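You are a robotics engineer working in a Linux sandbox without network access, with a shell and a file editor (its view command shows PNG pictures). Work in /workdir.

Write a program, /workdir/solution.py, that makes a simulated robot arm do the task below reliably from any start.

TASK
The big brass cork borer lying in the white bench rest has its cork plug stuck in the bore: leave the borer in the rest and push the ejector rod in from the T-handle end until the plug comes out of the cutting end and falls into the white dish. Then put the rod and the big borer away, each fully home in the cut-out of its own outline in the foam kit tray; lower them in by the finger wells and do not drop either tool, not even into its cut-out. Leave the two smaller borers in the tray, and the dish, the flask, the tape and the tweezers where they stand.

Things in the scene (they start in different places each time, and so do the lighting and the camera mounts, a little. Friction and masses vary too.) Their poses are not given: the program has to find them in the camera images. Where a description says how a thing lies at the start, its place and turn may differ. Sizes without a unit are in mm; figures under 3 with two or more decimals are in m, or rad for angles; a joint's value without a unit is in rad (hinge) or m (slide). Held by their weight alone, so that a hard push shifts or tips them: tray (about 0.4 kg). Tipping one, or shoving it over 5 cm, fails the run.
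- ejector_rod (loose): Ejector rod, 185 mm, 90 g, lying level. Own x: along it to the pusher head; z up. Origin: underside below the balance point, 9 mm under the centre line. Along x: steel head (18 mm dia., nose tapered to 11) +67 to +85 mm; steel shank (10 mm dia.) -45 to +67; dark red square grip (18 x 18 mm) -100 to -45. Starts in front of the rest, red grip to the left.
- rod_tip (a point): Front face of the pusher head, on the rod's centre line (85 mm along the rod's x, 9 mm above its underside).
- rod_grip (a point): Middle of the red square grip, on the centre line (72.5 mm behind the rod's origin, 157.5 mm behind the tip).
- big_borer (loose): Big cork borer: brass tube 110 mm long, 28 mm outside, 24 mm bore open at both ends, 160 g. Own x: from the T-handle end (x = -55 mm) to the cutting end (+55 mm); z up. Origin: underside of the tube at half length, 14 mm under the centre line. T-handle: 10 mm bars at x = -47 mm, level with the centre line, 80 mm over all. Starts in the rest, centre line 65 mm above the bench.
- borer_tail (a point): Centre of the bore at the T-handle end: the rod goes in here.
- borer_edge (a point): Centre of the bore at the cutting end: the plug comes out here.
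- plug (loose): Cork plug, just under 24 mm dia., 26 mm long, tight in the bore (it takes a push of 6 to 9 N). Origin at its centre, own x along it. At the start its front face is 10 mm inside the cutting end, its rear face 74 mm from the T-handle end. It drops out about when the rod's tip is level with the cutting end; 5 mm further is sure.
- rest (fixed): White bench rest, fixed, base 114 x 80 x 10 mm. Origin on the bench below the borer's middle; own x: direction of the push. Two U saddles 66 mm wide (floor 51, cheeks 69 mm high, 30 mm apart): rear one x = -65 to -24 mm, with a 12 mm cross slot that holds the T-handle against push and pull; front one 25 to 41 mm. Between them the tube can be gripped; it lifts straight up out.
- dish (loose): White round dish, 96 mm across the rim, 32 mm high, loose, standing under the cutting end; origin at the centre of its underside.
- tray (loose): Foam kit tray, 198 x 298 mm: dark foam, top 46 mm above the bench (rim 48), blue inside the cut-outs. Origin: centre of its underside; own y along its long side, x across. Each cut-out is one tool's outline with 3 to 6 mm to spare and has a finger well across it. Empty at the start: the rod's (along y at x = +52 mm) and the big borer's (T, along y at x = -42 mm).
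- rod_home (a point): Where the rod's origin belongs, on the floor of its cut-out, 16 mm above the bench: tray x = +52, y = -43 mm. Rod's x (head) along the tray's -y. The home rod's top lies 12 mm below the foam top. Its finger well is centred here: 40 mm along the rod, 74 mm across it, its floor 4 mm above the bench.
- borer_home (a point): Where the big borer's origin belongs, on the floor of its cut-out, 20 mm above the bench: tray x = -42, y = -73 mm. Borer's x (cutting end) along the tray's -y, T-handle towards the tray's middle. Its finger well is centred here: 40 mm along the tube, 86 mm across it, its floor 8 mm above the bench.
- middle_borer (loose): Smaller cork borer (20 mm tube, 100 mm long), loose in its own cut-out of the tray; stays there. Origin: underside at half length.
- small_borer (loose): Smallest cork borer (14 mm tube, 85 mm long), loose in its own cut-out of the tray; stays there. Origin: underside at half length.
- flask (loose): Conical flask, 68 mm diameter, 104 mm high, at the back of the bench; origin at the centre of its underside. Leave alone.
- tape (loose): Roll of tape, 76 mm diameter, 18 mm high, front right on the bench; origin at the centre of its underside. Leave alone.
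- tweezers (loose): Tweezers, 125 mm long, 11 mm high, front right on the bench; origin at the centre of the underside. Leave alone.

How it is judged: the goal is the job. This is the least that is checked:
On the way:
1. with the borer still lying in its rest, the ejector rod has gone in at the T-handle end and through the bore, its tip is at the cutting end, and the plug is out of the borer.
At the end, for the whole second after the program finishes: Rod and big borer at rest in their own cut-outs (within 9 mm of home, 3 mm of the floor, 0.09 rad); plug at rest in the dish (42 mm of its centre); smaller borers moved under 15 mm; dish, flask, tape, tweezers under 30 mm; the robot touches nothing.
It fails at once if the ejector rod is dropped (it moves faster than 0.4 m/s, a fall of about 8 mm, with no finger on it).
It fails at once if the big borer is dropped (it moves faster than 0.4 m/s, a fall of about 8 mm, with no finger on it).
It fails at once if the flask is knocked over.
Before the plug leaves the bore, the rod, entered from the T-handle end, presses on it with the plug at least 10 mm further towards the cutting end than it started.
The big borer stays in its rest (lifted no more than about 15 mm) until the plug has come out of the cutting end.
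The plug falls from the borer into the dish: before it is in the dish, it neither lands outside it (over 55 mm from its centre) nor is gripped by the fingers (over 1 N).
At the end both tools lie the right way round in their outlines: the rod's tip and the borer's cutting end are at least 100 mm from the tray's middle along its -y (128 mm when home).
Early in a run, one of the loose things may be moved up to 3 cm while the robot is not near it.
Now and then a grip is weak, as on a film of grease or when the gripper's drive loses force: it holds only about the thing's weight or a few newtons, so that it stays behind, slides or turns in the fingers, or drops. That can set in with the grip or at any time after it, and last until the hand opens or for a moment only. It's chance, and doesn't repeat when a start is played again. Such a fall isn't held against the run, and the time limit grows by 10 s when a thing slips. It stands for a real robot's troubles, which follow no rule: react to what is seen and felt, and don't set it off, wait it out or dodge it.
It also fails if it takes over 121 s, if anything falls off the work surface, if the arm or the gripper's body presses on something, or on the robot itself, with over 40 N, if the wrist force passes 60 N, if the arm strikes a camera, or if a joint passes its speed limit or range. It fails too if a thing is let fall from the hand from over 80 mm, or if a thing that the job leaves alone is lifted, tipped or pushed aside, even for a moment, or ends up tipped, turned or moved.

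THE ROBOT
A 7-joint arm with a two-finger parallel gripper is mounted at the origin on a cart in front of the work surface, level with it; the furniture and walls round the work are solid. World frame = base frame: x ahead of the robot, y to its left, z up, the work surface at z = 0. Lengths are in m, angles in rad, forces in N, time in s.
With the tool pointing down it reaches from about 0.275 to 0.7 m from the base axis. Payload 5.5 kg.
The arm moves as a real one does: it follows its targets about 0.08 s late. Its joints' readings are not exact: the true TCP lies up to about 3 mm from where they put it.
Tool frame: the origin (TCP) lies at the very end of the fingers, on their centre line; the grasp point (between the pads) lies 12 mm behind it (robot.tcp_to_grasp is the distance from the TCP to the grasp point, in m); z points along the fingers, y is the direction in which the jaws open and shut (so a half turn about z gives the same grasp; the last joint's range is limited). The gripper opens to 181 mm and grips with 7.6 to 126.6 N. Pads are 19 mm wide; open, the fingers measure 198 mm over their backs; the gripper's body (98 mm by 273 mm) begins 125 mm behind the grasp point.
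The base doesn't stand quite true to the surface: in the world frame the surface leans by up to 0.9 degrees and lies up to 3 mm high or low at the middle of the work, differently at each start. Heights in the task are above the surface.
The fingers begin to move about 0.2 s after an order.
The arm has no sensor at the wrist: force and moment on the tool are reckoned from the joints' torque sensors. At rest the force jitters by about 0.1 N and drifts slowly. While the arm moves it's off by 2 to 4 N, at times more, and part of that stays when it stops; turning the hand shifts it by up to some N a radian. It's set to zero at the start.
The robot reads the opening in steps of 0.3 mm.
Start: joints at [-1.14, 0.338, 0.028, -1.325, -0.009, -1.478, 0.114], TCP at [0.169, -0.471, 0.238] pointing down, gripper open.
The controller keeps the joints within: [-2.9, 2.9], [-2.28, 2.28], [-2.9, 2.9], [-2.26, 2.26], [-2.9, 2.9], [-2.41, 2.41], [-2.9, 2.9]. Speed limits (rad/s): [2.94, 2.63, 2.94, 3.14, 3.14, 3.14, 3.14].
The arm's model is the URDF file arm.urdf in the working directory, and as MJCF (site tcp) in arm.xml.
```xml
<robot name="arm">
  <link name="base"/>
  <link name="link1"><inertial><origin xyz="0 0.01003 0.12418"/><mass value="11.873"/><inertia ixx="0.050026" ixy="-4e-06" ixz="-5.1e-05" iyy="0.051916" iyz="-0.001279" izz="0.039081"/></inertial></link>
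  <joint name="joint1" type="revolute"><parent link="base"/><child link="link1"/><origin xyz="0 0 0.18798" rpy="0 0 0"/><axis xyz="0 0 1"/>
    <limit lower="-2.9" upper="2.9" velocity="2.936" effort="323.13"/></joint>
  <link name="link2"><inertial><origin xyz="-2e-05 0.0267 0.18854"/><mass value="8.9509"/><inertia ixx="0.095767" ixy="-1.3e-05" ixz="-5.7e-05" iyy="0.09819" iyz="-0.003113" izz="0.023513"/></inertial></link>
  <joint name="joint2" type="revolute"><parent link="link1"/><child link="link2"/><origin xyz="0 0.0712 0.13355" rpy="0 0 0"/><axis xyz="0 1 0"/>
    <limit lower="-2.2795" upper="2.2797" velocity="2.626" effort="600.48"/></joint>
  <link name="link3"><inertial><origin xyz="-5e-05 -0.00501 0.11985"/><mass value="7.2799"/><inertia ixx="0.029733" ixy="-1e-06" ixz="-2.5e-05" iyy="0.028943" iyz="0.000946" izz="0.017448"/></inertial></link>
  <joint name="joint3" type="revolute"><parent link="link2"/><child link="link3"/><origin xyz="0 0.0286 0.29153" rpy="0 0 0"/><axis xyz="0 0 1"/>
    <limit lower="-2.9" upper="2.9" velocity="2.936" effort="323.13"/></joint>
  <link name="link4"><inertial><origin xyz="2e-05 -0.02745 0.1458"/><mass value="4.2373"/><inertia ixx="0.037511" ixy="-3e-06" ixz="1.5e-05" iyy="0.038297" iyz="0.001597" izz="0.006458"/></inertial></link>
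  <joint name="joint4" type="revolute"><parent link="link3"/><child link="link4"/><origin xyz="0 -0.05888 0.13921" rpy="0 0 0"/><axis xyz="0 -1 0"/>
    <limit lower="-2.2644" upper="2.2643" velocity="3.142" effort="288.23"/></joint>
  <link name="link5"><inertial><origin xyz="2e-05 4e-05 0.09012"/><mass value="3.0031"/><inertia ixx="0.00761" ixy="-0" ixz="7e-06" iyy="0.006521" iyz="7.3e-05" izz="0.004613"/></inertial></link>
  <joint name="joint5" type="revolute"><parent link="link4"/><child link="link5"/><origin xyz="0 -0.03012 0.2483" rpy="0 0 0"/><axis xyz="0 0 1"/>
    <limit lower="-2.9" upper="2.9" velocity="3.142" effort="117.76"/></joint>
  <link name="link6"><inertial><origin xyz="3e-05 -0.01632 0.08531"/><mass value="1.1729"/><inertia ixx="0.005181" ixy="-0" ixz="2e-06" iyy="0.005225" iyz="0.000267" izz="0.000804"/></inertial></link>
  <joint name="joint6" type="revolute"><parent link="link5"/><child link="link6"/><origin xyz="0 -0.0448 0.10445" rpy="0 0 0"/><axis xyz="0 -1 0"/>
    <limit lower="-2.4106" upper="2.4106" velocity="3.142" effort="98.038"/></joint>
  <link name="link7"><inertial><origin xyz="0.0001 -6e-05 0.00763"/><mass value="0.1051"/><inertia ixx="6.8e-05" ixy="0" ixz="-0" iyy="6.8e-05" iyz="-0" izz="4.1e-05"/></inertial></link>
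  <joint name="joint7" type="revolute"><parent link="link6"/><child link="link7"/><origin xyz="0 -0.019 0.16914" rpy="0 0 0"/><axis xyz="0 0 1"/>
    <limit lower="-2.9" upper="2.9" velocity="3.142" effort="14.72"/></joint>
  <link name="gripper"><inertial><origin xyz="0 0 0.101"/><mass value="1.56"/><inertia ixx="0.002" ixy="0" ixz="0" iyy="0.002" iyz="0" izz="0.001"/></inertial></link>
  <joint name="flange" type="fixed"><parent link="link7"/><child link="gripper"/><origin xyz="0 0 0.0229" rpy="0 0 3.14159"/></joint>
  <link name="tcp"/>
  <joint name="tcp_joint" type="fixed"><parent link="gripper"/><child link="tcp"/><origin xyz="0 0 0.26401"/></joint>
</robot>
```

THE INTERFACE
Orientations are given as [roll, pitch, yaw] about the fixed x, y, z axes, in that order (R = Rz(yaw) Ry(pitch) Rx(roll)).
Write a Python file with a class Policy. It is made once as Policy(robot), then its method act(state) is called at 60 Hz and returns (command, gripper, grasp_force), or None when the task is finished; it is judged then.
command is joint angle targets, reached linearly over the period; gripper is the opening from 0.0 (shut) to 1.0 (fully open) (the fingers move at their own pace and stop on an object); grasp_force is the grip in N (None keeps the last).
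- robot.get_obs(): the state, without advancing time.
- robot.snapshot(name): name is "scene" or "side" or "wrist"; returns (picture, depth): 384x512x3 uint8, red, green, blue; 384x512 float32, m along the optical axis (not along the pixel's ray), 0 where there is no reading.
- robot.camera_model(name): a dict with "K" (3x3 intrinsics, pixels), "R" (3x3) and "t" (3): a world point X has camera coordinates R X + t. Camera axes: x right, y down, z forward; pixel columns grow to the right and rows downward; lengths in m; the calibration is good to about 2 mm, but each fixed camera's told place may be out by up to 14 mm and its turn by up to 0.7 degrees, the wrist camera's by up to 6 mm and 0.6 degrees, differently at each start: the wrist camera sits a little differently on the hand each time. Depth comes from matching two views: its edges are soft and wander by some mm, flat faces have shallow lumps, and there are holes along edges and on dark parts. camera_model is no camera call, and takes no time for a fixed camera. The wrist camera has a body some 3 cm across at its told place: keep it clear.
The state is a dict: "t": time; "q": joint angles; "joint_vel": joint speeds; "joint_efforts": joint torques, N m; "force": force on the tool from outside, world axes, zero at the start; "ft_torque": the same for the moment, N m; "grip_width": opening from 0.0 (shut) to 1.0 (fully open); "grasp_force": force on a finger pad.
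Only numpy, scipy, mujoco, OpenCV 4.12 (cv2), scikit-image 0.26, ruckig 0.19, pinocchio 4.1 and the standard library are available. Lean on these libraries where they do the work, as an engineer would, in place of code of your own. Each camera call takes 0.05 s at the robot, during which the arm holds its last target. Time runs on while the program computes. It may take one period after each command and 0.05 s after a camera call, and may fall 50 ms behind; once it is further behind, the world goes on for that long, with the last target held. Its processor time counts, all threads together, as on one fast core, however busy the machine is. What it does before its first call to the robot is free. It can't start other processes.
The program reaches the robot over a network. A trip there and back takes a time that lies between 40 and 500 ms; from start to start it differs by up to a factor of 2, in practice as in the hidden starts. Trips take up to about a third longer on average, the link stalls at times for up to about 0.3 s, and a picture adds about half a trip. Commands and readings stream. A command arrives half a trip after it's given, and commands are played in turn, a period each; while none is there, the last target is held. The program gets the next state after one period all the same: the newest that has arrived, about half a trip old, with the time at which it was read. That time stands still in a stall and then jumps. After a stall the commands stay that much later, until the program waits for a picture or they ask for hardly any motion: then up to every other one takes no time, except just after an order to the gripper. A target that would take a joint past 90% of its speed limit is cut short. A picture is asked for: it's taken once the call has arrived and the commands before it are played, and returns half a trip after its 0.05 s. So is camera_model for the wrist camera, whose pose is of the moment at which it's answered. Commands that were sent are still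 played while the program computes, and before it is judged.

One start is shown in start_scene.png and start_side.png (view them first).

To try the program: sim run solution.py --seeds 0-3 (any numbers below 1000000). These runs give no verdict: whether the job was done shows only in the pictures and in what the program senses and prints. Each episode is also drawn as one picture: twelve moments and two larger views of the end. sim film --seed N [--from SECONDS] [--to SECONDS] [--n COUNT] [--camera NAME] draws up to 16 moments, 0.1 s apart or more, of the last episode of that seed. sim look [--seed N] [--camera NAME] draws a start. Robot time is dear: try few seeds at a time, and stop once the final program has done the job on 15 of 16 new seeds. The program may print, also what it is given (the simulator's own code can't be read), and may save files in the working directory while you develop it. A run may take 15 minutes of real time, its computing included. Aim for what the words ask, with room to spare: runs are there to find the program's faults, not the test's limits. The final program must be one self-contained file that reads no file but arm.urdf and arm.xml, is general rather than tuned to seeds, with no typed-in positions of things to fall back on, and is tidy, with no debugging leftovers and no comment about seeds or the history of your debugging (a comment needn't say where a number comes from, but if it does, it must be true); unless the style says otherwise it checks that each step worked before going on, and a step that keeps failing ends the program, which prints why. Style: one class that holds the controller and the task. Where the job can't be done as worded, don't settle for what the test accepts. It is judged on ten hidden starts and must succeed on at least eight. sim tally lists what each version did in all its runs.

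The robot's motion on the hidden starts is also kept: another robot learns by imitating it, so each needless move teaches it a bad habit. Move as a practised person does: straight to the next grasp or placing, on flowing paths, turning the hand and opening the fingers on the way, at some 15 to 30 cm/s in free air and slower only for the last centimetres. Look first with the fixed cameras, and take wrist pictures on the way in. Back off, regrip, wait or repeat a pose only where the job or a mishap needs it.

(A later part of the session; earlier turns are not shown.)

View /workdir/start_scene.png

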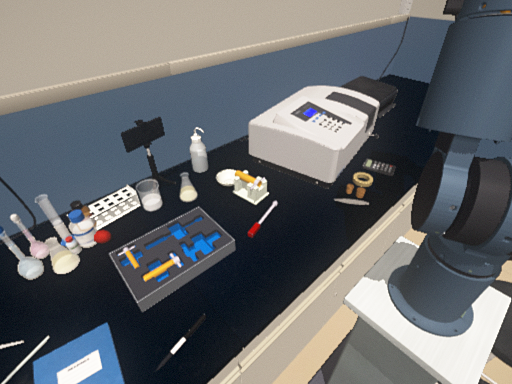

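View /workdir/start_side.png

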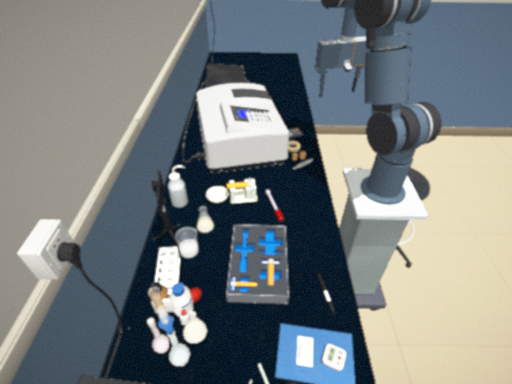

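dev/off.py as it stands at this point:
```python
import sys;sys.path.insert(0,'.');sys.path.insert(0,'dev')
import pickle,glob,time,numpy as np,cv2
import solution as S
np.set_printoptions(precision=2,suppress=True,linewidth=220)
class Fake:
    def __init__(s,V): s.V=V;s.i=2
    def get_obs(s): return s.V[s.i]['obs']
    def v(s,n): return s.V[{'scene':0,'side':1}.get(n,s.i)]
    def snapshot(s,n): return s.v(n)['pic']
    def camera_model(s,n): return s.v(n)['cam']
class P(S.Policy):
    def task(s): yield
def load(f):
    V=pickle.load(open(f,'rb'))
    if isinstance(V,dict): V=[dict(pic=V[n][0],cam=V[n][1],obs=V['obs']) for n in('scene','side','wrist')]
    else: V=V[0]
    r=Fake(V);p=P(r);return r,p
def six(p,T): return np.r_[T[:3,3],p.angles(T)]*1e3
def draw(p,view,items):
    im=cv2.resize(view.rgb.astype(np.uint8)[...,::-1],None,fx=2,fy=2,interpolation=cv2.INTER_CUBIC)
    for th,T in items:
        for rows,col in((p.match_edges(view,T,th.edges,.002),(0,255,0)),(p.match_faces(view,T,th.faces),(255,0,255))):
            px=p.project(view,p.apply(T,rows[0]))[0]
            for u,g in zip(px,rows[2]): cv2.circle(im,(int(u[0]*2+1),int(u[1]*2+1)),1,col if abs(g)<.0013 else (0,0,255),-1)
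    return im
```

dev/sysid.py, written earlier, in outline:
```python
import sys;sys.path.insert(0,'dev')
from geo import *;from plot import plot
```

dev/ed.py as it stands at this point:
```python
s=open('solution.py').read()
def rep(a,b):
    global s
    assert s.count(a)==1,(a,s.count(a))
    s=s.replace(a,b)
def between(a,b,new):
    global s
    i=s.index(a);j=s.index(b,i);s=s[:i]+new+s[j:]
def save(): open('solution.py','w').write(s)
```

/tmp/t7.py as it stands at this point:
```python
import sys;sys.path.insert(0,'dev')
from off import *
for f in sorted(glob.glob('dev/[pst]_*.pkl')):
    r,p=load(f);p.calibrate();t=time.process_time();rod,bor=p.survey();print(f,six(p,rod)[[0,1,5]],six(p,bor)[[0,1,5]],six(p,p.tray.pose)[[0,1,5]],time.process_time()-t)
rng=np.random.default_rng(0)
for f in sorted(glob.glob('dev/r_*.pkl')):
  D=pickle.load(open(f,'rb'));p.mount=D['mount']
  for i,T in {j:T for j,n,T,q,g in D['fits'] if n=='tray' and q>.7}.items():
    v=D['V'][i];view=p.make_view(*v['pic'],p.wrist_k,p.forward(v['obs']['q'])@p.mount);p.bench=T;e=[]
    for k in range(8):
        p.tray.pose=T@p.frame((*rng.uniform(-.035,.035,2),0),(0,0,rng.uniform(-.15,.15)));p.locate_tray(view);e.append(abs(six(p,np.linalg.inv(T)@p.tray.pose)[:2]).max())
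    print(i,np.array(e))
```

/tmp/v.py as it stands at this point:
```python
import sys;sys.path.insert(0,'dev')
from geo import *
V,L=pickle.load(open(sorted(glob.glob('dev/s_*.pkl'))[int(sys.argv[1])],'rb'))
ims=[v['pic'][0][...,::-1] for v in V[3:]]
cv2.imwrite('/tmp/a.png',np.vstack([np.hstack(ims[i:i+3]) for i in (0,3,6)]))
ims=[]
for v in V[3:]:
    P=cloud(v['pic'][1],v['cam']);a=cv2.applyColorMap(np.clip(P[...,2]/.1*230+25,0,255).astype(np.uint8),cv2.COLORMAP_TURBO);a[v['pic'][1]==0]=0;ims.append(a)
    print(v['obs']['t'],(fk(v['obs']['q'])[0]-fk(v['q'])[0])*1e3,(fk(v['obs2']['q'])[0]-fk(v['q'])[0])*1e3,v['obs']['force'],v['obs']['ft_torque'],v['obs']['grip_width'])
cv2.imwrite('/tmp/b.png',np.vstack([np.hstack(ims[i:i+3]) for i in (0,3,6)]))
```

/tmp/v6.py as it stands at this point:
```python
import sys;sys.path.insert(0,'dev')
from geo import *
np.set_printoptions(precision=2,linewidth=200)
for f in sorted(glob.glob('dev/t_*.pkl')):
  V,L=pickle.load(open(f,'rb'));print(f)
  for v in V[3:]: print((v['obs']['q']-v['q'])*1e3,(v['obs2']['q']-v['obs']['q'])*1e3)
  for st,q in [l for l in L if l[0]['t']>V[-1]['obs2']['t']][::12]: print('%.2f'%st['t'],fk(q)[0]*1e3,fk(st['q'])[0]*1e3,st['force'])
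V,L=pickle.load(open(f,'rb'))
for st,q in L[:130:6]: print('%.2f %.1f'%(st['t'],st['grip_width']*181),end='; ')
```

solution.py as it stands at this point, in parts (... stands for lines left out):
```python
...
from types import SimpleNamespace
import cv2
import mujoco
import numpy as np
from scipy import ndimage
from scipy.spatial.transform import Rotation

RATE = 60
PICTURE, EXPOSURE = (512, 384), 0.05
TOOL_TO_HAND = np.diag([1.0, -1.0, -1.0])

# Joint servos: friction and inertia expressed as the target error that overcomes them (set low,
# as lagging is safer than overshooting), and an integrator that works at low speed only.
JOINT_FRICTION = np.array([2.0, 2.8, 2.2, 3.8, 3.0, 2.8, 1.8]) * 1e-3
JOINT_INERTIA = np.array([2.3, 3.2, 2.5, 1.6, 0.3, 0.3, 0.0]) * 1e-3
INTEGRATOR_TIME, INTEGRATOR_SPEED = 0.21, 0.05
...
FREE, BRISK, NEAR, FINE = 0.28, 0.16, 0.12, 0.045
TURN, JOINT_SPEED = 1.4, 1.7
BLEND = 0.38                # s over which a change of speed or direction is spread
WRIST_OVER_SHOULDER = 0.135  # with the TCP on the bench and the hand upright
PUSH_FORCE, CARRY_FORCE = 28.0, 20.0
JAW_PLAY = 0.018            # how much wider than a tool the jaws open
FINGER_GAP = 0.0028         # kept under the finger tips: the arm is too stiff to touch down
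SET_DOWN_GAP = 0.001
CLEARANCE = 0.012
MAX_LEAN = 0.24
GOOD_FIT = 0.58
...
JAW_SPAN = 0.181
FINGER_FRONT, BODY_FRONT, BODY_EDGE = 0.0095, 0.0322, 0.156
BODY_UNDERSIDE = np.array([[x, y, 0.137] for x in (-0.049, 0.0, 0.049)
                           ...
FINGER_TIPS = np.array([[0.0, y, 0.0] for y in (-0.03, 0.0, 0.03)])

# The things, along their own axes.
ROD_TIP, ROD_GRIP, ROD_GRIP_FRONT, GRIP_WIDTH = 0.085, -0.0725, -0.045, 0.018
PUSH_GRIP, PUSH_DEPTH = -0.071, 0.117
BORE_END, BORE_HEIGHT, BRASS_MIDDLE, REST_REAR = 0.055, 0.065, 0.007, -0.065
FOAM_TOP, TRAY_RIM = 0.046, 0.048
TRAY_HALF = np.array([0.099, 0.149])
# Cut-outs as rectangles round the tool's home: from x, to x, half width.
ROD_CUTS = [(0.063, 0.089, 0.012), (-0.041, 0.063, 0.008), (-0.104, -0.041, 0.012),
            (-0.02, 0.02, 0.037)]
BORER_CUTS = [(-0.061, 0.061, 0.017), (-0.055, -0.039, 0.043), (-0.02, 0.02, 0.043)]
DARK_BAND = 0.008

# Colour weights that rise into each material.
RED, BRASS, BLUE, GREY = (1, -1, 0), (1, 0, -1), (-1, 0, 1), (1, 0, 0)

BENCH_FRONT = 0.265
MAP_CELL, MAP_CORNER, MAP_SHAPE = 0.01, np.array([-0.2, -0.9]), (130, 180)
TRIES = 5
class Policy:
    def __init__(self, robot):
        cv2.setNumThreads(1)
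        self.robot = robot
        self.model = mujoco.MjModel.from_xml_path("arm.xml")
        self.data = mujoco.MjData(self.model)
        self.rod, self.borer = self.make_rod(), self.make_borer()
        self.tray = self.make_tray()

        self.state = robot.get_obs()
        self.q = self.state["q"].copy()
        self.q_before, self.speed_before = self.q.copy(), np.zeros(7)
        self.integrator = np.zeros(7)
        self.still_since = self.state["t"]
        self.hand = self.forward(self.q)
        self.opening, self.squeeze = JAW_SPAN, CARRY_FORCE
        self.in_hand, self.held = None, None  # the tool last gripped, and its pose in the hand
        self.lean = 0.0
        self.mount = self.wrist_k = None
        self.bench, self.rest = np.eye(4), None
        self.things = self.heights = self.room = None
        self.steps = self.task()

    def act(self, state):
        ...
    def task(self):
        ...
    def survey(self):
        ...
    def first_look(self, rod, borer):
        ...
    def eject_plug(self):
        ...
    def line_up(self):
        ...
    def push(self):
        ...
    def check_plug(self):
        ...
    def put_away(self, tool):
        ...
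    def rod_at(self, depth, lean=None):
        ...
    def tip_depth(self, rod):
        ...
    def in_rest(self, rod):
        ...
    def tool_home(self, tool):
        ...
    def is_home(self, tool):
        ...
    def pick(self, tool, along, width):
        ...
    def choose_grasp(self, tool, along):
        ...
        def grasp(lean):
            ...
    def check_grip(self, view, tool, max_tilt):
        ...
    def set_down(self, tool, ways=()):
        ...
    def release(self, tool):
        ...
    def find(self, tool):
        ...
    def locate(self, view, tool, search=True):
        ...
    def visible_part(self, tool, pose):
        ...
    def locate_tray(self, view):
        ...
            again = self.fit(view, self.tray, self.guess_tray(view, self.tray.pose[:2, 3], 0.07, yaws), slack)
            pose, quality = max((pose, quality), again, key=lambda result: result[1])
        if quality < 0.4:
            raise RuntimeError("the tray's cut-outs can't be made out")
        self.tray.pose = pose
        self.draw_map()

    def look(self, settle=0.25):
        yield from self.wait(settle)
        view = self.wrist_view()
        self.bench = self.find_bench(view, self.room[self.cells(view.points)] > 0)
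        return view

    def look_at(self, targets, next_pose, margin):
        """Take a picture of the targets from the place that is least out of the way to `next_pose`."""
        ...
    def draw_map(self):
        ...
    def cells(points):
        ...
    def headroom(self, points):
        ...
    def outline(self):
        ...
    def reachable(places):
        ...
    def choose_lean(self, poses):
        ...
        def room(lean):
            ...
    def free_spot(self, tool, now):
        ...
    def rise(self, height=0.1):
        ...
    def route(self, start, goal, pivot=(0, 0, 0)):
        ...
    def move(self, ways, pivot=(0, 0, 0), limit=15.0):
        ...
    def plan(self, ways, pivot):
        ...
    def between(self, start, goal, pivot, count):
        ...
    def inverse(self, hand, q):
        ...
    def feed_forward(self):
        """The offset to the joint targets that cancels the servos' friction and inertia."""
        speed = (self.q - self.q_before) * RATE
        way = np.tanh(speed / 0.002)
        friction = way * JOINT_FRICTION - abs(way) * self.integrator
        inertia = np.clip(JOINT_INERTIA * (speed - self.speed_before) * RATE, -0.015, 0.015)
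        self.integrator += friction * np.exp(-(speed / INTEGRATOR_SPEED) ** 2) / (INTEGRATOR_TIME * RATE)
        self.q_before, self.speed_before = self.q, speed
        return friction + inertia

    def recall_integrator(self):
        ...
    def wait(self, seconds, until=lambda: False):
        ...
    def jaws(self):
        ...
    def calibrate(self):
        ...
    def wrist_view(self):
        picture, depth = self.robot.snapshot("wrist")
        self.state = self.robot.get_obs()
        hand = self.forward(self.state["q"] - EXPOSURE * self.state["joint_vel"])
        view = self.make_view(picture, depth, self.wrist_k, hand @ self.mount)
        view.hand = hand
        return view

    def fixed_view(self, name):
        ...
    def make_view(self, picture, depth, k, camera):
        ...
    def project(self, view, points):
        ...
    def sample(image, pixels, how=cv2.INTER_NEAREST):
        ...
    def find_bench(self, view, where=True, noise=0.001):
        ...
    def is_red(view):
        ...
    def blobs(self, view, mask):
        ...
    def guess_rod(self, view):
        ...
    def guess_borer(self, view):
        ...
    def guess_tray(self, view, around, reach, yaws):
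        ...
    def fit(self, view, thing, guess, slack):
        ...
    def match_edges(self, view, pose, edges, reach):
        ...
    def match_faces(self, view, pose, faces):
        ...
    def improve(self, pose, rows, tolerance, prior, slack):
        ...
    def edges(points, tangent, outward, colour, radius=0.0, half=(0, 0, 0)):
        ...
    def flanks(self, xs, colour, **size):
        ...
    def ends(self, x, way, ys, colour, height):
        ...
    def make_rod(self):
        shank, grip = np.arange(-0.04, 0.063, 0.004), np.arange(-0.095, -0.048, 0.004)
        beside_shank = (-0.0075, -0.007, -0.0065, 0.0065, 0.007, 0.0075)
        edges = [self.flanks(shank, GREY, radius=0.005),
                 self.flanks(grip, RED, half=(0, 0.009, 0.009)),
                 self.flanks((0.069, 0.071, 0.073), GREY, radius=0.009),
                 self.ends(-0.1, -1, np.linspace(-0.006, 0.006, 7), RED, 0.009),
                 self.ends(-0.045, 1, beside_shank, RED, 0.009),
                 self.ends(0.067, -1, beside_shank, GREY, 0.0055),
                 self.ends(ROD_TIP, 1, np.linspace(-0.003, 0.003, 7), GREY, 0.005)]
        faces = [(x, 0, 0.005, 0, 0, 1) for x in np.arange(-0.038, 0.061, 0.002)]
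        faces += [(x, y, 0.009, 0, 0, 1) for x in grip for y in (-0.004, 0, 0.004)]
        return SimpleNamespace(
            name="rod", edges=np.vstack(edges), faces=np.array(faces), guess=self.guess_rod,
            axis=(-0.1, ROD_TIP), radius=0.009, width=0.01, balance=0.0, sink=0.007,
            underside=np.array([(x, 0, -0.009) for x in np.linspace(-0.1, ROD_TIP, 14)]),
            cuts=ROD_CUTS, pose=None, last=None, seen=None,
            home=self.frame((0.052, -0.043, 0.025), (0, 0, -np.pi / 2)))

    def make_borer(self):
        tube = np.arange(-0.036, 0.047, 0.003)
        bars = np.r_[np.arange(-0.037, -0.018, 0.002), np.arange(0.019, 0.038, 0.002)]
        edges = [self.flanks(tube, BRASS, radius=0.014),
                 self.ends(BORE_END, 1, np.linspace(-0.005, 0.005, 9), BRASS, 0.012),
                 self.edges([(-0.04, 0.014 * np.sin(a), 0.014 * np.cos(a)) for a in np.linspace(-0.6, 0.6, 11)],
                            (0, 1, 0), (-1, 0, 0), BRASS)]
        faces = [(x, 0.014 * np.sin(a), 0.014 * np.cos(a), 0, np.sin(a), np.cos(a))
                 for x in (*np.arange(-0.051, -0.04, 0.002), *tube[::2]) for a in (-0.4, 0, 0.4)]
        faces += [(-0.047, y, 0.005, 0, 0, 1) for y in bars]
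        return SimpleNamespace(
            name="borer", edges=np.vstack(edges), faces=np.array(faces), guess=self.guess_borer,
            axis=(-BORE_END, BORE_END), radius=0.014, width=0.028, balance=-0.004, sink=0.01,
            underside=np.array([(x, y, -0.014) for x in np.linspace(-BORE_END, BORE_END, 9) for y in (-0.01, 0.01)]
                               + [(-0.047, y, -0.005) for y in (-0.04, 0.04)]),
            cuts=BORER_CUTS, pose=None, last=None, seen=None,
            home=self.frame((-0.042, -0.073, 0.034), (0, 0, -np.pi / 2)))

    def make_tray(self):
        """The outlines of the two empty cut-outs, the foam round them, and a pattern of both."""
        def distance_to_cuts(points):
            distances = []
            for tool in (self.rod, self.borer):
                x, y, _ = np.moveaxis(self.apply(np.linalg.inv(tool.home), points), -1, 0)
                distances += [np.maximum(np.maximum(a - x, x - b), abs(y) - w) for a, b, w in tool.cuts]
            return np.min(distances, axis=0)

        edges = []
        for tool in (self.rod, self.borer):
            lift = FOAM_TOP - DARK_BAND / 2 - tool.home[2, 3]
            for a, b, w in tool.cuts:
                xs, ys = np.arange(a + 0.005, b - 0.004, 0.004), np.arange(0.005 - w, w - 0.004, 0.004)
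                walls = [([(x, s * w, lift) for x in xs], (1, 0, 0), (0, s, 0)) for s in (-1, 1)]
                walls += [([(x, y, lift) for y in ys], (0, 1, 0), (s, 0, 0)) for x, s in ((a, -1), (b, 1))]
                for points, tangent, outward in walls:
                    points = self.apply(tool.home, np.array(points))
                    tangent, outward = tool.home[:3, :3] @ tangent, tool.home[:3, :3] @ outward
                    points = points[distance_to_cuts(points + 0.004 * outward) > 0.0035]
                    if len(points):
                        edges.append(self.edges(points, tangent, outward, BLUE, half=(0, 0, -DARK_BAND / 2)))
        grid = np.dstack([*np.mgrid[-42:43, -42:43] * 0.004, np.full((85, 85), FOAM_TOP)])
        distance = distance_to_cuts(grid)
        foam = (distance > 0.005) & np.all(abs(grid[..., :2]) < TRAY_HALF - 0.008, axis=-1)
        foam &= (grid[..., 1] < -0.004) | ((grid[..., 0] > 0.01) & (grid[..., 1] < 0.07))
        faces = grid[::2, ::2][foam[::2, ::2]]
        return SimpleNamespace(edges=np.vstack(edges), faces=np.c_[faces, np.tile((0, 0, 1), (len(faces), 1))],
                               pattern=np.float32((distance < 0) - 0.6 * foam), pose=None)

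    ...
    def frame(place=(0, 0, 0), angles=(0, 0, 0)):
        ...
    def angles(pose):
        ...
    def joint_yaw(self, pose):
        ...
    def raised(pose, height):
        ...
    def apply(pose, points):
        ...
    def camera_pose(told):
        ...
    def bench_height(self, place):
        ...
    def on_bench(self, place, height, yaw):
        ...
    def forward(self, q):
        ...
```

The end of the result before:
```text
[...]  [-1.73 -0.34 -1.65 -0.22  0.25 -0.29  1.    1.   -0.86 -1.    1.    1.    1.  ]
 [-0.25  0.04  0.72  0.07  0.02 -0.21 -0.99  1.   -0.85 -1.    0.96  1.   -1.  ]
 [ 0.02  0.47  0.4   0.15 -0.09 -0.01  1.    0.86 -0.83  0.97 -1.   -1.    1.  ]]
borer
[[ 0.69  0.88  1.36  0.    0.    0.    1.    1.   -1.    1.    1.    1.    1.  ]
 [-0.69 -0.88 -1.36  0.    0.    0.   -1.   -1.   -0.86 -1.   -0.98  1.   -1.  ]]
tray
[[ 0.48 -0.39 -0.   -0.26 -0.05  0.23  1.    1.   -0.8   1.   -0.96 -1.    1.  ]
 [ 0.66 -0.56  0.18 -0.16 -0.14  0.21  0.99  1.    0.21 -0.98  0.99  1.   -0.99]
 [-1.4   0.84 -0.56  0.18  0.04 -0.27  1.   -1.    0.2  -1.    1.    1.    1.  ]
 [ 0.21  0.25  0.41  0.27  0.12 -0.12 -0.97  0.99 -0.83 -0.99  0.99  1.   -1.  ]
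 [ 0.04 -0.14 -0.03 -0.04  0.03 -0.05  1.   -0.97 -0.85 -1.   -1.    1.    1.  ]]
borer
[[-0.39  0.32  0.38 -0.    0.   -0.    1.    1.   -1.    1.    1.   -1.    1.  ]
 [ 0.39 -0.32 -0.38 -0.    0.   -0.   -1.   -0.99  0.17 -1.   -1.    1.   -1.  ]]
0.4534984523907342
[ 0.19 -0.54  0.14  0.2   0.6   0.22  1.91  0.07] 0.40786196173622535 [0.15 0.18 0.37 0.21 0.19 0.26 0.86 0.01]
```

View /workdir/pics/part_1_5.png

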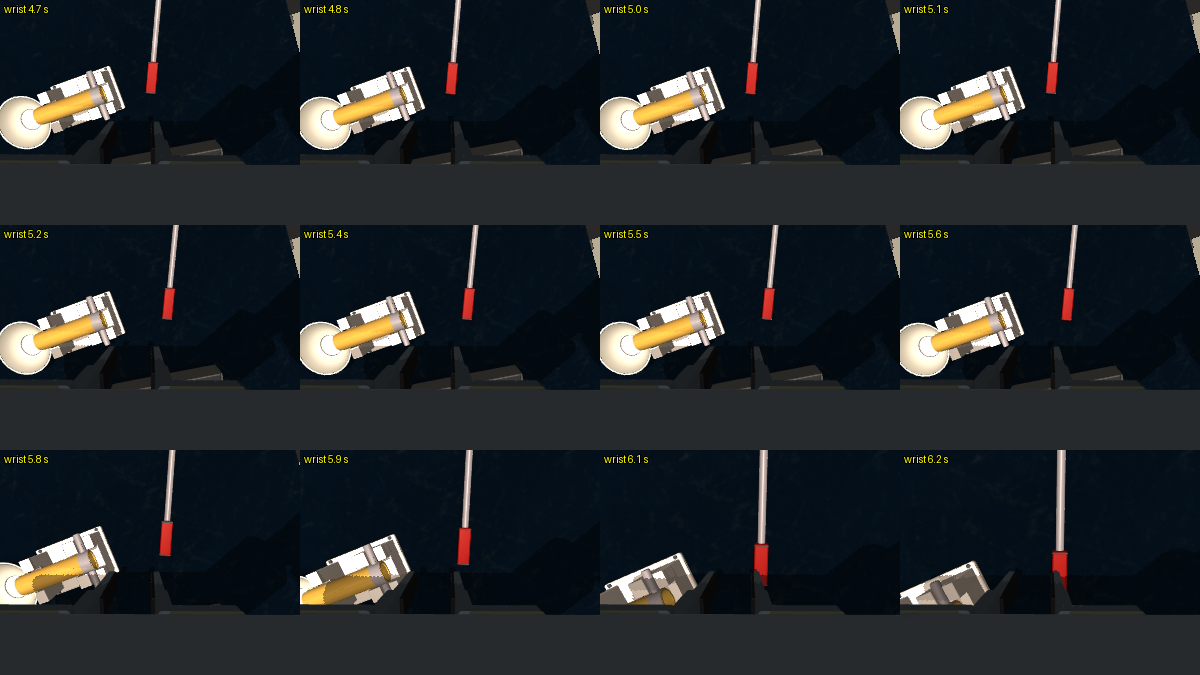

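```bash
cd /workdir; cat > /tmp/t8.py <<'E'
import sys;sys.path.insert(0,'dev')
from off import *
ims=[]
for f in ('dev/r_22020629.pkl','dev/r_22020637.pkl'):
  D=pickle.load(open(f,'rb'));p=P(Fake([D['V'][0]]*3));p.mount=D['mount'];p.wrist_k=D['k']
  for i,T in {j:T for j,n,T,q,g in D['fits'] if n=='tray' and q>.7}.items():
    v=D['V'][i];ob=v['obs'];H=p.forward(ob['q']-.05*ob['joint_vel']);view=p.make_view(*v['pic'],p.wrist_k,H@p.mount)
    p.bench=p.find_bench(view,view.points[...,2]<.0035+T[2,3]);print(i,ob['joint_vel']*1e3,six(p,T),p.bench_height(T[:3,3])*1e3,p.angles(p.bench)*1e3)
    im=cv2.resize(view.rgb.astype(np.uint8)[...,::-1],None,fx=2,fy=2,interpolation=cv2.INTER_CUBIC)
    X,N,g=p.match_edges(view,T,p.tray.edges,.003);a=p.project(view,p.apply(T,X))[0]*2+.5;b=p.project(view,p.apply(T,X+N*np.clip(g,-.003,.003)[:,None]*10))[0]*2+.5
    for u,w in zip(a.astype(int),b.astype(int)): cv2.line(im,u,w,(0,0,255));cv2.circle(im,u,1,(0,255,0),-1)
    if i in(6,7,9): ims.append(im[:620,:800])
cv2.imwrite('/tmp/a.png',np.vstack([np.hstack(ims[:3]),np.hstack(ims[3:])]))
E
python /tmp/t8.py
```

View /tmp/a.png

```text
6 [-0.89 22.07  0.73  0.43  6.62  0.64  0.29] [500.27 426.8    1.4    3.36  15.41 -23.71] 1.4721984091356797 [ 4.85 14.22  0.  ]
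7 [-0.07 -0.29 -1.41 -0.34 -0.03 -1.3   0.1 ] [500.51 426.32   1.85   2.81  11.95 -21.65] 2.173973886220654 [ 5.19 13.75  0.  ]
9 [-0.62  4.56 -1.38 -5.36 -0.55  4.69  1.11] [497.87 426.22  -0.42   0.96  17.05 -28.17] -0.36845145420447306 [ 2.4  15.39  0.  ]
10 [-1.12  0.09  0.67  0.06  1.71  1.32 -0.77] [499.4  426.71   2.13   3.87  14.76 -27.3 ] 2.0598258256408504 [ 3.57 13.07  0.  ]
11 [ 3.83 -4.27 -0.2   1.9   1.61 -1.39  1.67] [499.59 427.17   1.85   4.61  13.7  -25.34] 1.7263565907397833 [ 3.17 13.34  0.  ]
6 [10.26  0.02  0.75 -0.19  1.   -1.39  0.61] [569.33 322.62  -0.06  -2.79  11.66  49.57] 0.1754008925664722 [-1.71 12.34  0.  ]
7 [ 0.47  1.41 -0.26 -1.11  0.23  1.27  0.8 ] [569.56 322.49   0.18  -1.8   10.85  49.3 ] 0.33022202772995357 [-1.27 12.41 -0.  ]
9 [10.66  0.55  1.04 -6.25  0.35  4.54  1.27] [567.7  324.04  -0.36   1.63  12.64  44.59] -0.39234177977472506 [-0.18 12.34  0.  ]
10 [ 0.38 -0.12 -0.57 -0.37  0.03  0.45  0.5 ] [569.2  323.48   0.68   2.54  13.37  46.02] 0.5115448161493666 [ 0.13 11.47  0.  ]
11 [ 0.99  2.47 -0.61  0.1  -1.25  0.69  0.52] [569.03 322.96   0.04  -0.61  12.47  46.74] -0.06887669040089747 [-2.12 12.05  0.  ]
```

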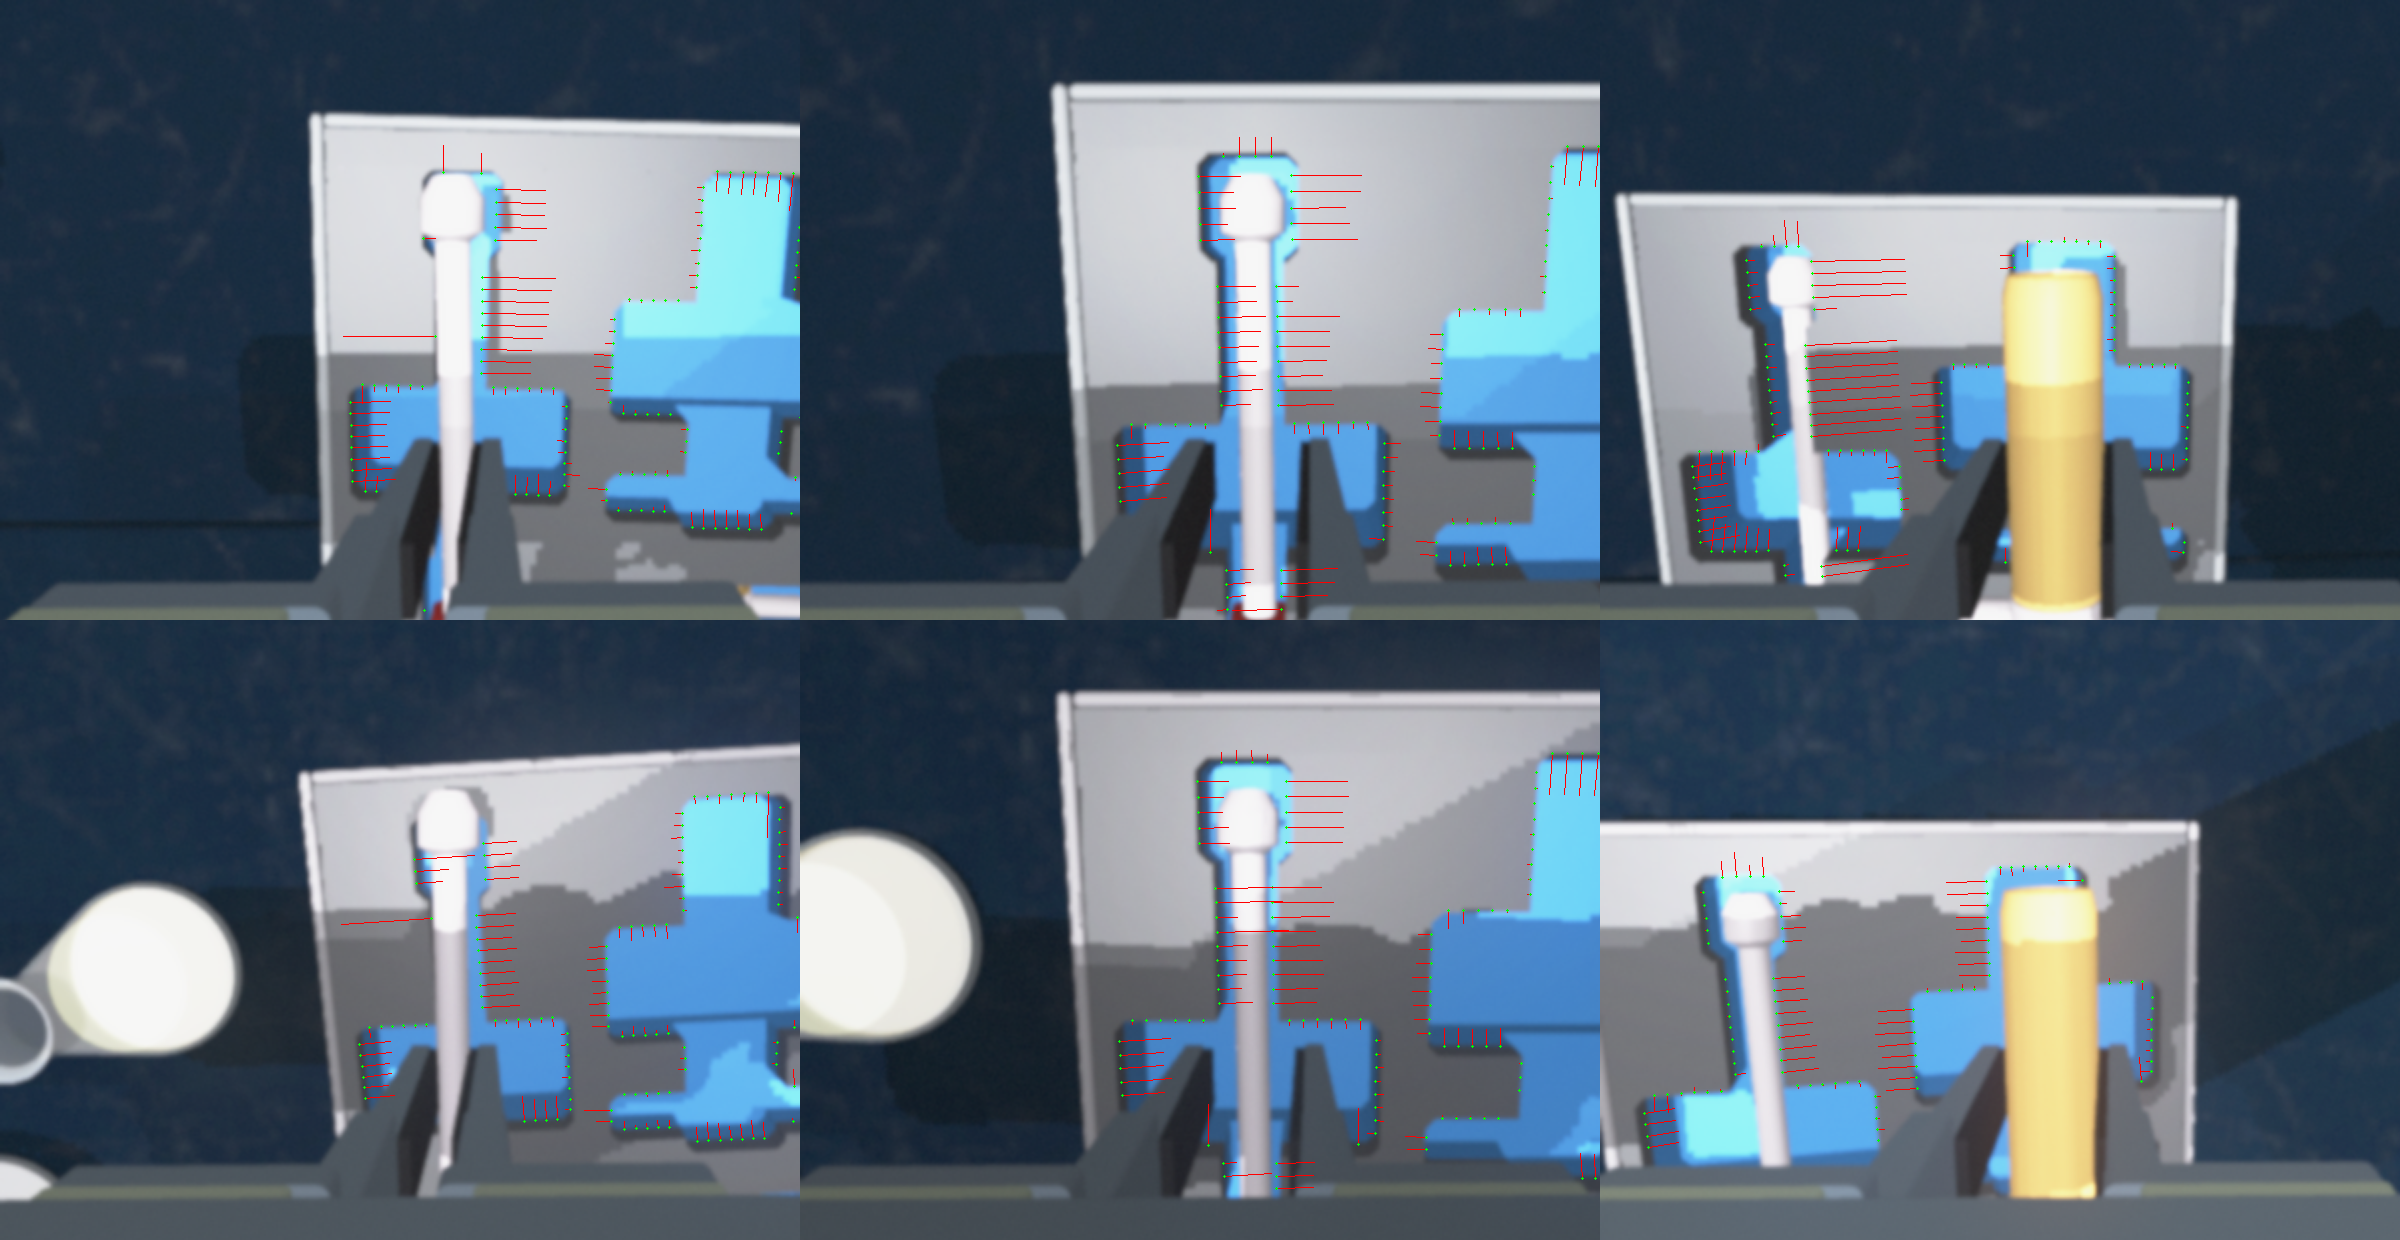

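```bash
cd /workdir; cat > /tmp/t9.py <<'E'
import sys;sys.path.insert(0,'dev')
from off import *
views=[]
for f in sorted(glob.glob('dev/r_*.pkl')):
  D=pickle.load(open(f,'rb'));p=P(Fake([D['V'][0]]*3));p.mount=D['mount'];p.wrist_k=D['k']
  for i,T in {j:T for j,n,T,q,g in D['fits'] if n=='tray' and q>.7}.items():
    v=D['V'][i];ob=v['obs'];H=p.forward(ob['q']-.05*ob['joint_vel']);views.append([p.make_view(*v['pic'],p.wrist_k,H@p.mount),T])
for f in sorted(glob.glob('dev/s_*.pkl')):
    r,p=load(f);p.calibrate();p.survey()
    for r.i in(10,11): v=p.wrist_view();p.locate_tray(v);views.append([v,p.tray.pose])
E=p.tray.edges;key=[(round(e[6]),round(e[7]),round(1e3*(e[0] if abs(e[6])>.5 else e[1]))) for e in E];K=sorted(set(key));idx=np.array([K.index(k) for k in key]);off=np.zeros(len(K))
for it in range(6):
    G=[[] for k in K]
    for v in views:
        v[1],q=p.fit(v[0],p.tray,v[1],(.002,)*3+(.05,)*3)
        for j in range(len(K)):
            g=p.match_edges(v[0],v[1],E[idx==j],.0025)[2];g=g[abs(g)<.002]
            if len(g)>1:G[j].append(np.median(g))
    d=np.array([np.median(g) if g else 0 for g in G]);off+=d;E[:,:3]+=E[:,6:9]*d[idx,None]
for k,o,g in zip(K,off,G): print(k,'-> %.1f'%(k[2]+(k[0]+k[1])*o*1e3),len(g),'sd %.2f'%(np.std(g)*1e3) if g else '')
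for name,pts,t,o in(('+x',[(.099,y,.048) for y in np.arange(-.14,0,.005)],(0,1,0),(1,0,0)),('-x',[(-.099,y,.048) for y in np.arange(-.14,0,.005)],(0,1,0),(-1,0,0)),('-y',[(x,-.149,.048) for x in np.arange(-.09,.09,.005)],(1,0,0),(0,-1,0))):
    e=p.edges(pts,t,o,(1,0,.01));o=[]
    for v in views:
        g=p.match_edges(v[0],v[1],e,.004)[2];g=g[abs(g)<.004]
        if len(g)>8:o.append(np.median(g)*1e3)
    print(name,np.median(o),np.std(o))
E
python /tmp/t9.py
cat > /tmp/t10.py <<'E'
import sys;sys.path.insert(0,'dev')
from off import *;from sysid import sim
Pm=np.load('dev/P.npy').T.copy();Pm[4]=.05;Pm[2]=.21;Pm[3,6]=.0025;Pm[5]=.057;Pm[6]=.9
F=np.array([2.7,3.8,3,5.3,4.1,3.9,2.5])*1e-3
def simall(c,P):
    dt=1/240;wn,z,Ti,f,v0,tau,ff=P;q=c[0]+0*f;r=q.copy();v=0*q;I=0*q;out=[]
    for k in range(len(c)):
        rv=(c[k]-r)/tau;r=r+rv*dt;e=r-q;I=I+e*dt/Ti*np.exp(-(rv/v0)**2)
        v=v+dt*(wn**2*(e+I)+2*z*wn*rv*ff);v=np.sign(v)*np.maximum(abs(v)-dt*wn**2*f,0)/(1+dt*2*z*wn);q=q+v*dt;out.append(q)
    return np.array(out)
for latch,sc,hold,ine in((0,.75,15,1),(0,.75,24,1),(1,.75,15,1),(1,.75,24,1),(1,.9,24,1),(1,.6,24,1),(1,.75,24,.6),(1,.75,24,0)):
  dr=[];ov=[];fin=[]
  for f in sorted(glob.glob('dev/r_*.pkl'))[:3]:
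    D=pickle.load(open(f,'rb'));p=P(Fake([D['V'][0]]*3));C=np.array([l[1] for l in D['log']]);mv=[e[0] for e in D['ev'] if e[2]==('move',)]+[len(C)]
    U=[];pics=[];ends=[];I=np.zeros(7);way=np.zeros(7);qb=C[0];vb=I*0
    for a,b in zip(mv,mv[1:]):
        c=C[a:b];n=np.flatnonzero(abs(np.diff(c,axis=0)).max(1)>0)[-1]+2;c=np.vstack([c[:n]]+[c[-1]]*hold)
        for q in c:
            v=(q-qb)*60;way=np.where(abs(v)>.002,np.sign(v),way) if latch else np.tanh(v/.002);u=way*F*sc-abs(way)*I;I=I+u*np.exp(-(v/.05)**2)/.21/60;U.append(q+u+ine*S.JOINT_INERTIA*(v-vb)*60);qb,vb=q,v
        way=way*0;z=p.forward(q)[2,3];slow=p.forward(c[n-20])[2,3]-z
        (ends if 0.002<slow<.012 else pics).append((len(U)+1,q));U+=[q]*25
    U=np.array(U);c=np.stack([np.interp(np.arange(len(U)*4)/4,np.arange(len(U)),x) for x in U.T],1)
    Pp=[x for x in Pm];Pp[3]=Pm[3]*np.array([.75,1,1.25])[:,None];Q=simall(c,Pp)
    for k,q in pics: dr.append([np.linalg.norm((p.forward(Q[4*k+40,s])-p.forward(Q[4*k,s]))[:3,3])*1e3 for s in range(3)])
    for k,q in ends: ov.append([min(p.forward(x)[2,3] for x in Q[4*(k-hold-10):4*k+60:4,s])*1e3-p.forward(q)[2,3]*1e3 for s in range(3)]);fin.append([np.linalg.norm((p.forward(Q[4*(k-hold+14),s])-p.forward(q))[:2,3])*1e3 for s in range(3)])
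  print(latch,sc,hold,ine,'drift mean',np.mean(dr,0),'max',np.max(dr,0),'overshoot',np.mean(ov,0),np.min(ov,0),'lateral',np.max(fin,0))
E
python /tmp/t10.py
```

```text
(-1, 0, -85) -> -85.0 25 sd 0.27
(-1, 0, -59) -> -58.9 24 sd 0.38
(-1, 0, 15) -> 14.9 20 sd 0.32
(-1, 0, 40) -> 38.9 21 sd 0.26
(-1, 0, 44) -> 42.8 16 sd 0.50
(0, -1, -134) -> -133.2 23 sd 0.32
(0, -1, -132) -> -132.2 20 sd 0.28
(0, -1, -93) -> -92.5 25 sd 0.19
(0, -1, -63) -> -62.6 25 sd 0.36
(0, -1, -34) -> -34.1 18 sd 0.46
(0, 1, -53) -> -53.3 20 sd 0.27
(0, 1, -23) -> -23.7 19 sd 0.16
(0, 1, -18) -> -18.2 17 sd 0.12
(0, 1, -12) -> -12.8 16 sd 0.15
(0, 1, 61) -> 61.1 2 sd 0.14
(1, 0, -25) -> -24.6 25 sd 0.36
(1, 0, 1) -> 1.6 25 sd 0.22
(1, 0, 60) -> 59.5 21 sd 0.28
(1, 0, 64) -> 63.5 23 sd 0.33
(1, 0, 89) -> 87.8 20 sd 0.11
+x -0.47760618467496446 0.32387152164350586
-x -0.2674690153441235 0.3234652460327629
-y -0.5658739449494529 0.1458865791229177
0 0.75 15 1 drift mean [0.673 0.857 1.019] max [1.003 1.908 2.813] overshoot [-0.38  -0.305 -0.286] [-1.763 -2.173 -3.263] lateral [1.303 1.901 2.133]
0 0.75 24 1 drift mean [0.292 0.469 0.327] max [0.938 1.659 1.238] overshoot [-0.388 -0.389 -0.35 ] [-1.773 -2.36  -3.267] lateral [1.378 2.13  2.167]
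1 0.75 15 1 drift mean [0.466 0.409 0.605] max [1.648 0.863 1.561] overshoot [-0.437 -0.419 -0.31 ] [-1.74  -1.761 -2.832] lateral [2.143 1.63  2.668]
1 0.75 24 1 drift mean [0.334 0.338 0.248] max [1.263 1.192 1.163] overshoot [-0.441 -0.452 -0.355] [-1.74  -1.697 -2.798] lateral [2.146 1.686 2.652]
1 0.9 24 1 drift mean [0.434 0.38  0.29 ] max [1.436 1.397 1.205] overshoot [-0.523 -0.469 -0.484] [-1.827 -1.655 -2.146] lateral [1.902 2.159 2.051]
1 0.6 24 1 drift mean [0.291 0.287 0.257] max [1.136 1.031 1.048] overshoot [-0.423 -0.352 -0.334] [-1.736 -2.209 -2.814] lateral [1.474 2.129 2.071]
1 0.75 24 0.6 drift mean [0.348 0.347 0.358] max [1.597 1.571 1.233] overshoot [-0.591 -0.556 -0.521] [-2.666 -2.198 -2.293] lateral [2.234 2.582 2.144]
1 0.75 24 0 drift mean [0.511 0.679 0.473] max [1.569 1.352 2.061] overshoot [-1.087 -0.945 -0.875] [-6.091 -5.346 -3.528] lateral [2.965 3.973 3.577]
```

```bash
cd /workdir; python - <<'E'
import sys;sys.path.insert(0,'dev')
from ed import *
between("# Cut-outs as rectangles","DARK_BAND =","""# The two empty cut-outs and their wells as rectangles in the tray: from x, to x, from y, to y.
CUT_OUTS = np.array([(39, 63.8, -132, -106), (43, 59.8, -106, -2), (39, 63.8, -2, 61), (15, 88, -62.6, -23.6),
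                     (-58.8, -24.4, -133.2, -12.8), (-84.8, 1.8, -34, -18.2), (-84.8, 1.8, -92.6, -53.2)]) * 1e-3
""")
rep("DARK_BAND = 0.008","DARK_BAND = 0.008  # the cut-outs' walls are blue only below this depth")
rep("cuts=ROD_CUTS, ","");rep("cuts=BORER_CUTS, ","")
between("        def distance_to_cuts","        grid = np.dstack([*np.mgrid","""        def distance_to_cuts(points):
            x, y = points[..., 0], points[..., 1]
            return np.min([np.max([x0 - x, x - x1, y0 - y, y - y1], axis=0) for x0, x1, y0, y1 in CUT_OUTS], axis=0)

        edges, z = [], FOAM_TOP - DARK_BAND / 2
        for x0, x1, y0, y1 in CUT_OUTS:
            xs, ys = np.arange(x0 + 0.005, x1 - 0.004, 0.004), np.arange(y0 + 0.005, y1 - 0.004, 0.004)
            walls = [([(x, y, z) for x in xs], (1, 0, 0), (0, side, 0)) for y, side in ((y0, -1), (y1, 1))]
            walls += [([(x, y, z) for y in ys], (0, 1, 0), (side, 0, 0)) for x, side in ((x0, -1), (x1, 1))]
            edges += [self.edges(*wall, BLUE, half=(0, 0, -DARK_BAND / 2)) for wall in walls]
        edges = np.vstack(edges)
        edges = edges[distance_to_cuts(edges[:, :3] + 0.004 * edges[:, 6:9]) > 0.0035]
""")
rep("return SimpleNamespace(edges=np.vstack(edges), faces=np.c_","return SimpleNamespace(edges=edges, faces=np.c_")
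rep("""        way = np.tanh(speed / 0.002)
        friction = way * JOINT_FRICTION - abs(way) * self.integrator
""","""        self.heading = np.where(abs(speed) > 0.002, np.sign(speed), self.heading)
        friction = self.heading * JOINT_FRICTION - abs(self.heading) * self.integrator
""")
rep("        self.integrator = np.zeros(7)\n","        self.heading, self.integrator = np.zeros(7), np.zeros(7)\n")
rep("""    def look(self, settle=0.25):
        yield from self.wait(settle)
""","""    def look(self, settle=0.38):
        \"\"\"A wrist view, once the arm has had time to settle and is left to stick where it is.\"\"\"
        yield from self.wait(settle)
        self.heading = np.zeros(7)
        yield
""")
rep("PICTURE, EXPOSURE = (512, 384), 0.05\n","PICTURE = (512, 384)\nPICTURE_AGE = 0.08  # s between a picture and the first state that follows it\n")
rep("EXPOSURE *","PICTURE_AGE *")
save()
E
cat > /tmp/t11.py <<'E'
import sys;sys.path.insert(0,'dev')
from off import *
Pm=np.load('dev/P.npy').T.copy();Pm[4]=.05;Pm[2]=.21;Pm[3,6]=.0025;Pm[5]=.057;Pm[6]=.9
def simall(c,P):
    dt=1/240;wn,z,Ti,f,v0,tau,ff=P;q=c[0]+0*f;r=q.copy();v=0*q;I=0*q;out=[]
    for k in range(len(c)):
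        rv=(c[k]-r)/tau;r=r+rv*dt;e=r-q;I=I+e*dt/Ti*np.exp(-(rv/v0)**2)
        v=v+dt*(wn**2*(e+I)+2*z*wn*rv*ff);v=np.sign(v)*np.maximum(abs(v)-dt*wn**2*f,0)/(1+dt*2*z*wn);q=q+v*dt;out.append(q)
    return np.array(out)
r,p=load(sorted(glob.glob('dev/t_*.pkl'))[0]);F=p.frame;R=p.raised;q0=p.q.copy();H0=p.hand
def trial(pre,ways):
    p.q=q0;p.hand=H0;p.q=p.plan([(pre[0],.3)],(0,0,0))[-1];p.hand=p.forward(p.q);p.q_before=p.q;p.integrator*=0;p.heading=np.zeros(7);p.speed_before*=0;U=[]
    for w in([(pre[1],.2)],ways):
        n=len(U)
        for p.q in p.plan(w,(0,0,0)): U.append(p.q+p.feed_forward())
        p.hand=p.forward(p.q);m=len(U)
        for i in range(23): U.append(p.q+p.feed_forward())
        p.heading=np.zeros(7);U+=[p.q]*25
    U=np.array(U);c=np.stack([np.interp(np.arange(len(U)*4)/4,np.arange(len(U)),x) for x in U.T],1)
    Pp=[x for x in Pm];Pp[3]=Pm[3]*np.array([.7,1,1.25])[:,None];Q=simall(c,Pp)[::4]
    E=np.array([[p.forward(x)[:3,3]-p.hand[:3,3] for x in Q[m-25:,s]] for s in range(3)])*1e3
    return np.r_[E[...,2].min(1),np.linalg.norm(E[:,25+10,:2],axis=1).max(),(m-n)/60]
for name,end in(('fine',lambda g:[(R(g,.012),.12),(g,.045)]),('.03',lambda g:[(R(g,.012),.12),(g,.03)]),('creep3',lambda g:[(R(g,.012),.12),(R(g,.003),.045),(g,.015)]),('creep4',lambda g:[(R(g,.012),.12),(R(g,.004),.06),(g,.012)]),('creep5',lambda g:[(R(g,.01),.12),(R(g,.005),.06),(g,.02)])):
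    out=[]
    for x,y in((.38,.05),(.5,.15)):
        g=F((x,y,.003),(0,0,-1.57));a=F((x,y+.035,.05),(0,0,-1.57));out.append(trial([F((x+.03,y-.05,.15),(0,0,-1.57)),a],[(R(g,.03),.28)]+end(g)))
        g=F((x,y,.003));out.append(trial([F((x,y,.06)),F((x+.15,y,.06))],[(F((x,y,.06)),.12),(R(g,.03),.28)]+end(g)))
        g2=F((x+.07,y,.003));out.append(trial([R(g,.05),g],[(R(g,.006),.12),(R(g2,.006),.16)]+end(g2)[1:]))
        out.append(trial([R(g,.05),g],[(R(g,.012),.12),(R(g2,.012),.16)]+end(g2)[1:]))
    for x,y in((.45,.35),(.63,.33)):
        g=F((x,y,.02),(0,0,-1.57));out.append(trial([F((.5,.1,.09)),F((x+.008,y,.072),(0,0,-1.57))],[(R(g,.046),.12),(R(g,.012),.045)]+end(g)[1:]))
    print(name);print(np.array(out).T)
E
python /tmp/t11.py
```

```text
fine
[[ 0.02 -0.   -0.35 -0.03  0.01 -0.01 -0.3  -0.17 -0.05 -0.01]
 [ 0.02  0.03 -1.16 -0.54  0.01  0.   -2.9  -0.74  0.02  0.02]
 [ 0.04  0.   -2.7  -0.58 -0.01  0.03 -3.72 -0.89  0.02  0.04]
 [ 0.44  0.33  2.1   1.59  0.46  0.23  1.87  1.51  0.37  0.22]
 [ 0.9   2.1   0.97  1.15  0.9   2.1   0.97  1.15  1.45  1.45]]
.03
[[ 0.01  0.   -0.56 -0.06  0.01 -0.01 -0.4   0.01 -0.01 -0.  ]
 [ 0.01 -0.01 -0.74 -0.07  0.02  0.03 -2.35 -0.39  0.02  0.03]
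 [-0.01 -0.12 -2.22 -0.68 -0.05 -0.08 -3.18 -0.6   0.04  0.04]
 [ 0.26  0.36  1.86  1.21  0.2   0.29  1.58  0.88  0.27  0.19]
 [ 1.03  2.23  1.03  1.28  1.03  2.23  1.03  1.28  1.58  1.58]]
creep3
[[ 0.01  0.   -0.52  0.01  0.01 -0.   -0.81 -0.05  0.   -0.01]
 [ 0.01  0.01 -0.62 -0.52 -0.01 -0.01 -1.97 -0.76  0.01  0.01]
 [ 0.01  0.02 -2.08 -0.2  -0.01  0.   -2.84 -0.41  0.01  0.02]
 [ 0.21  0.13  1.64  1.21  0.19  0.16  1.79  1.58  0.22  0.15]
 [ 1.03  2.23  1.1   1.28  1.03  2.23  1.1   1.28  1.58  1.58]]
creep4
[[ 0.01  0.02 -0.46  0.04  0.01  0.01 -0.75 -0.    0.   -0.02]
 [ 0.01 -0.02 -0.45 -0.22 -0.02 -0.   -1.24 -0.59  0.01  0.  ]
 [ 0.02 -0.05 -1.21 -0.24 -0.05 -0.07 -2.09 -0.37  0.01  0.01]
 [ 0.13  0.16  1.38  0.31  0.1   0.15  1.61  0.45  0.19  0.13]
 [ 1.1   2.3   1.2   1.35  1.1   2.3   1.2   1.35  1.65  1.65]]
creep5
[[ 0.01 -0.   -0.59  0.04  0.01 -0.01 -0.73  0.04 -0.   -0.01]
 [ 0.01  0.03 -0.41 -0.43 -0.01  0.   -1.64 -0.84  0.01  0.01]
 [ 0.01  0.   -1.8  -0.21 -0.   -0.01 -2.5  -0.36  0.01  0.02]
 [ 0.23  0.12  1.77  0.7   0.29  0.16  1.5   1.35  0.23  0.16]
 [ 0.98  2.18  1.1   1.25  0.98  2.18  1.1   1.25  1.55  1.55]]
```

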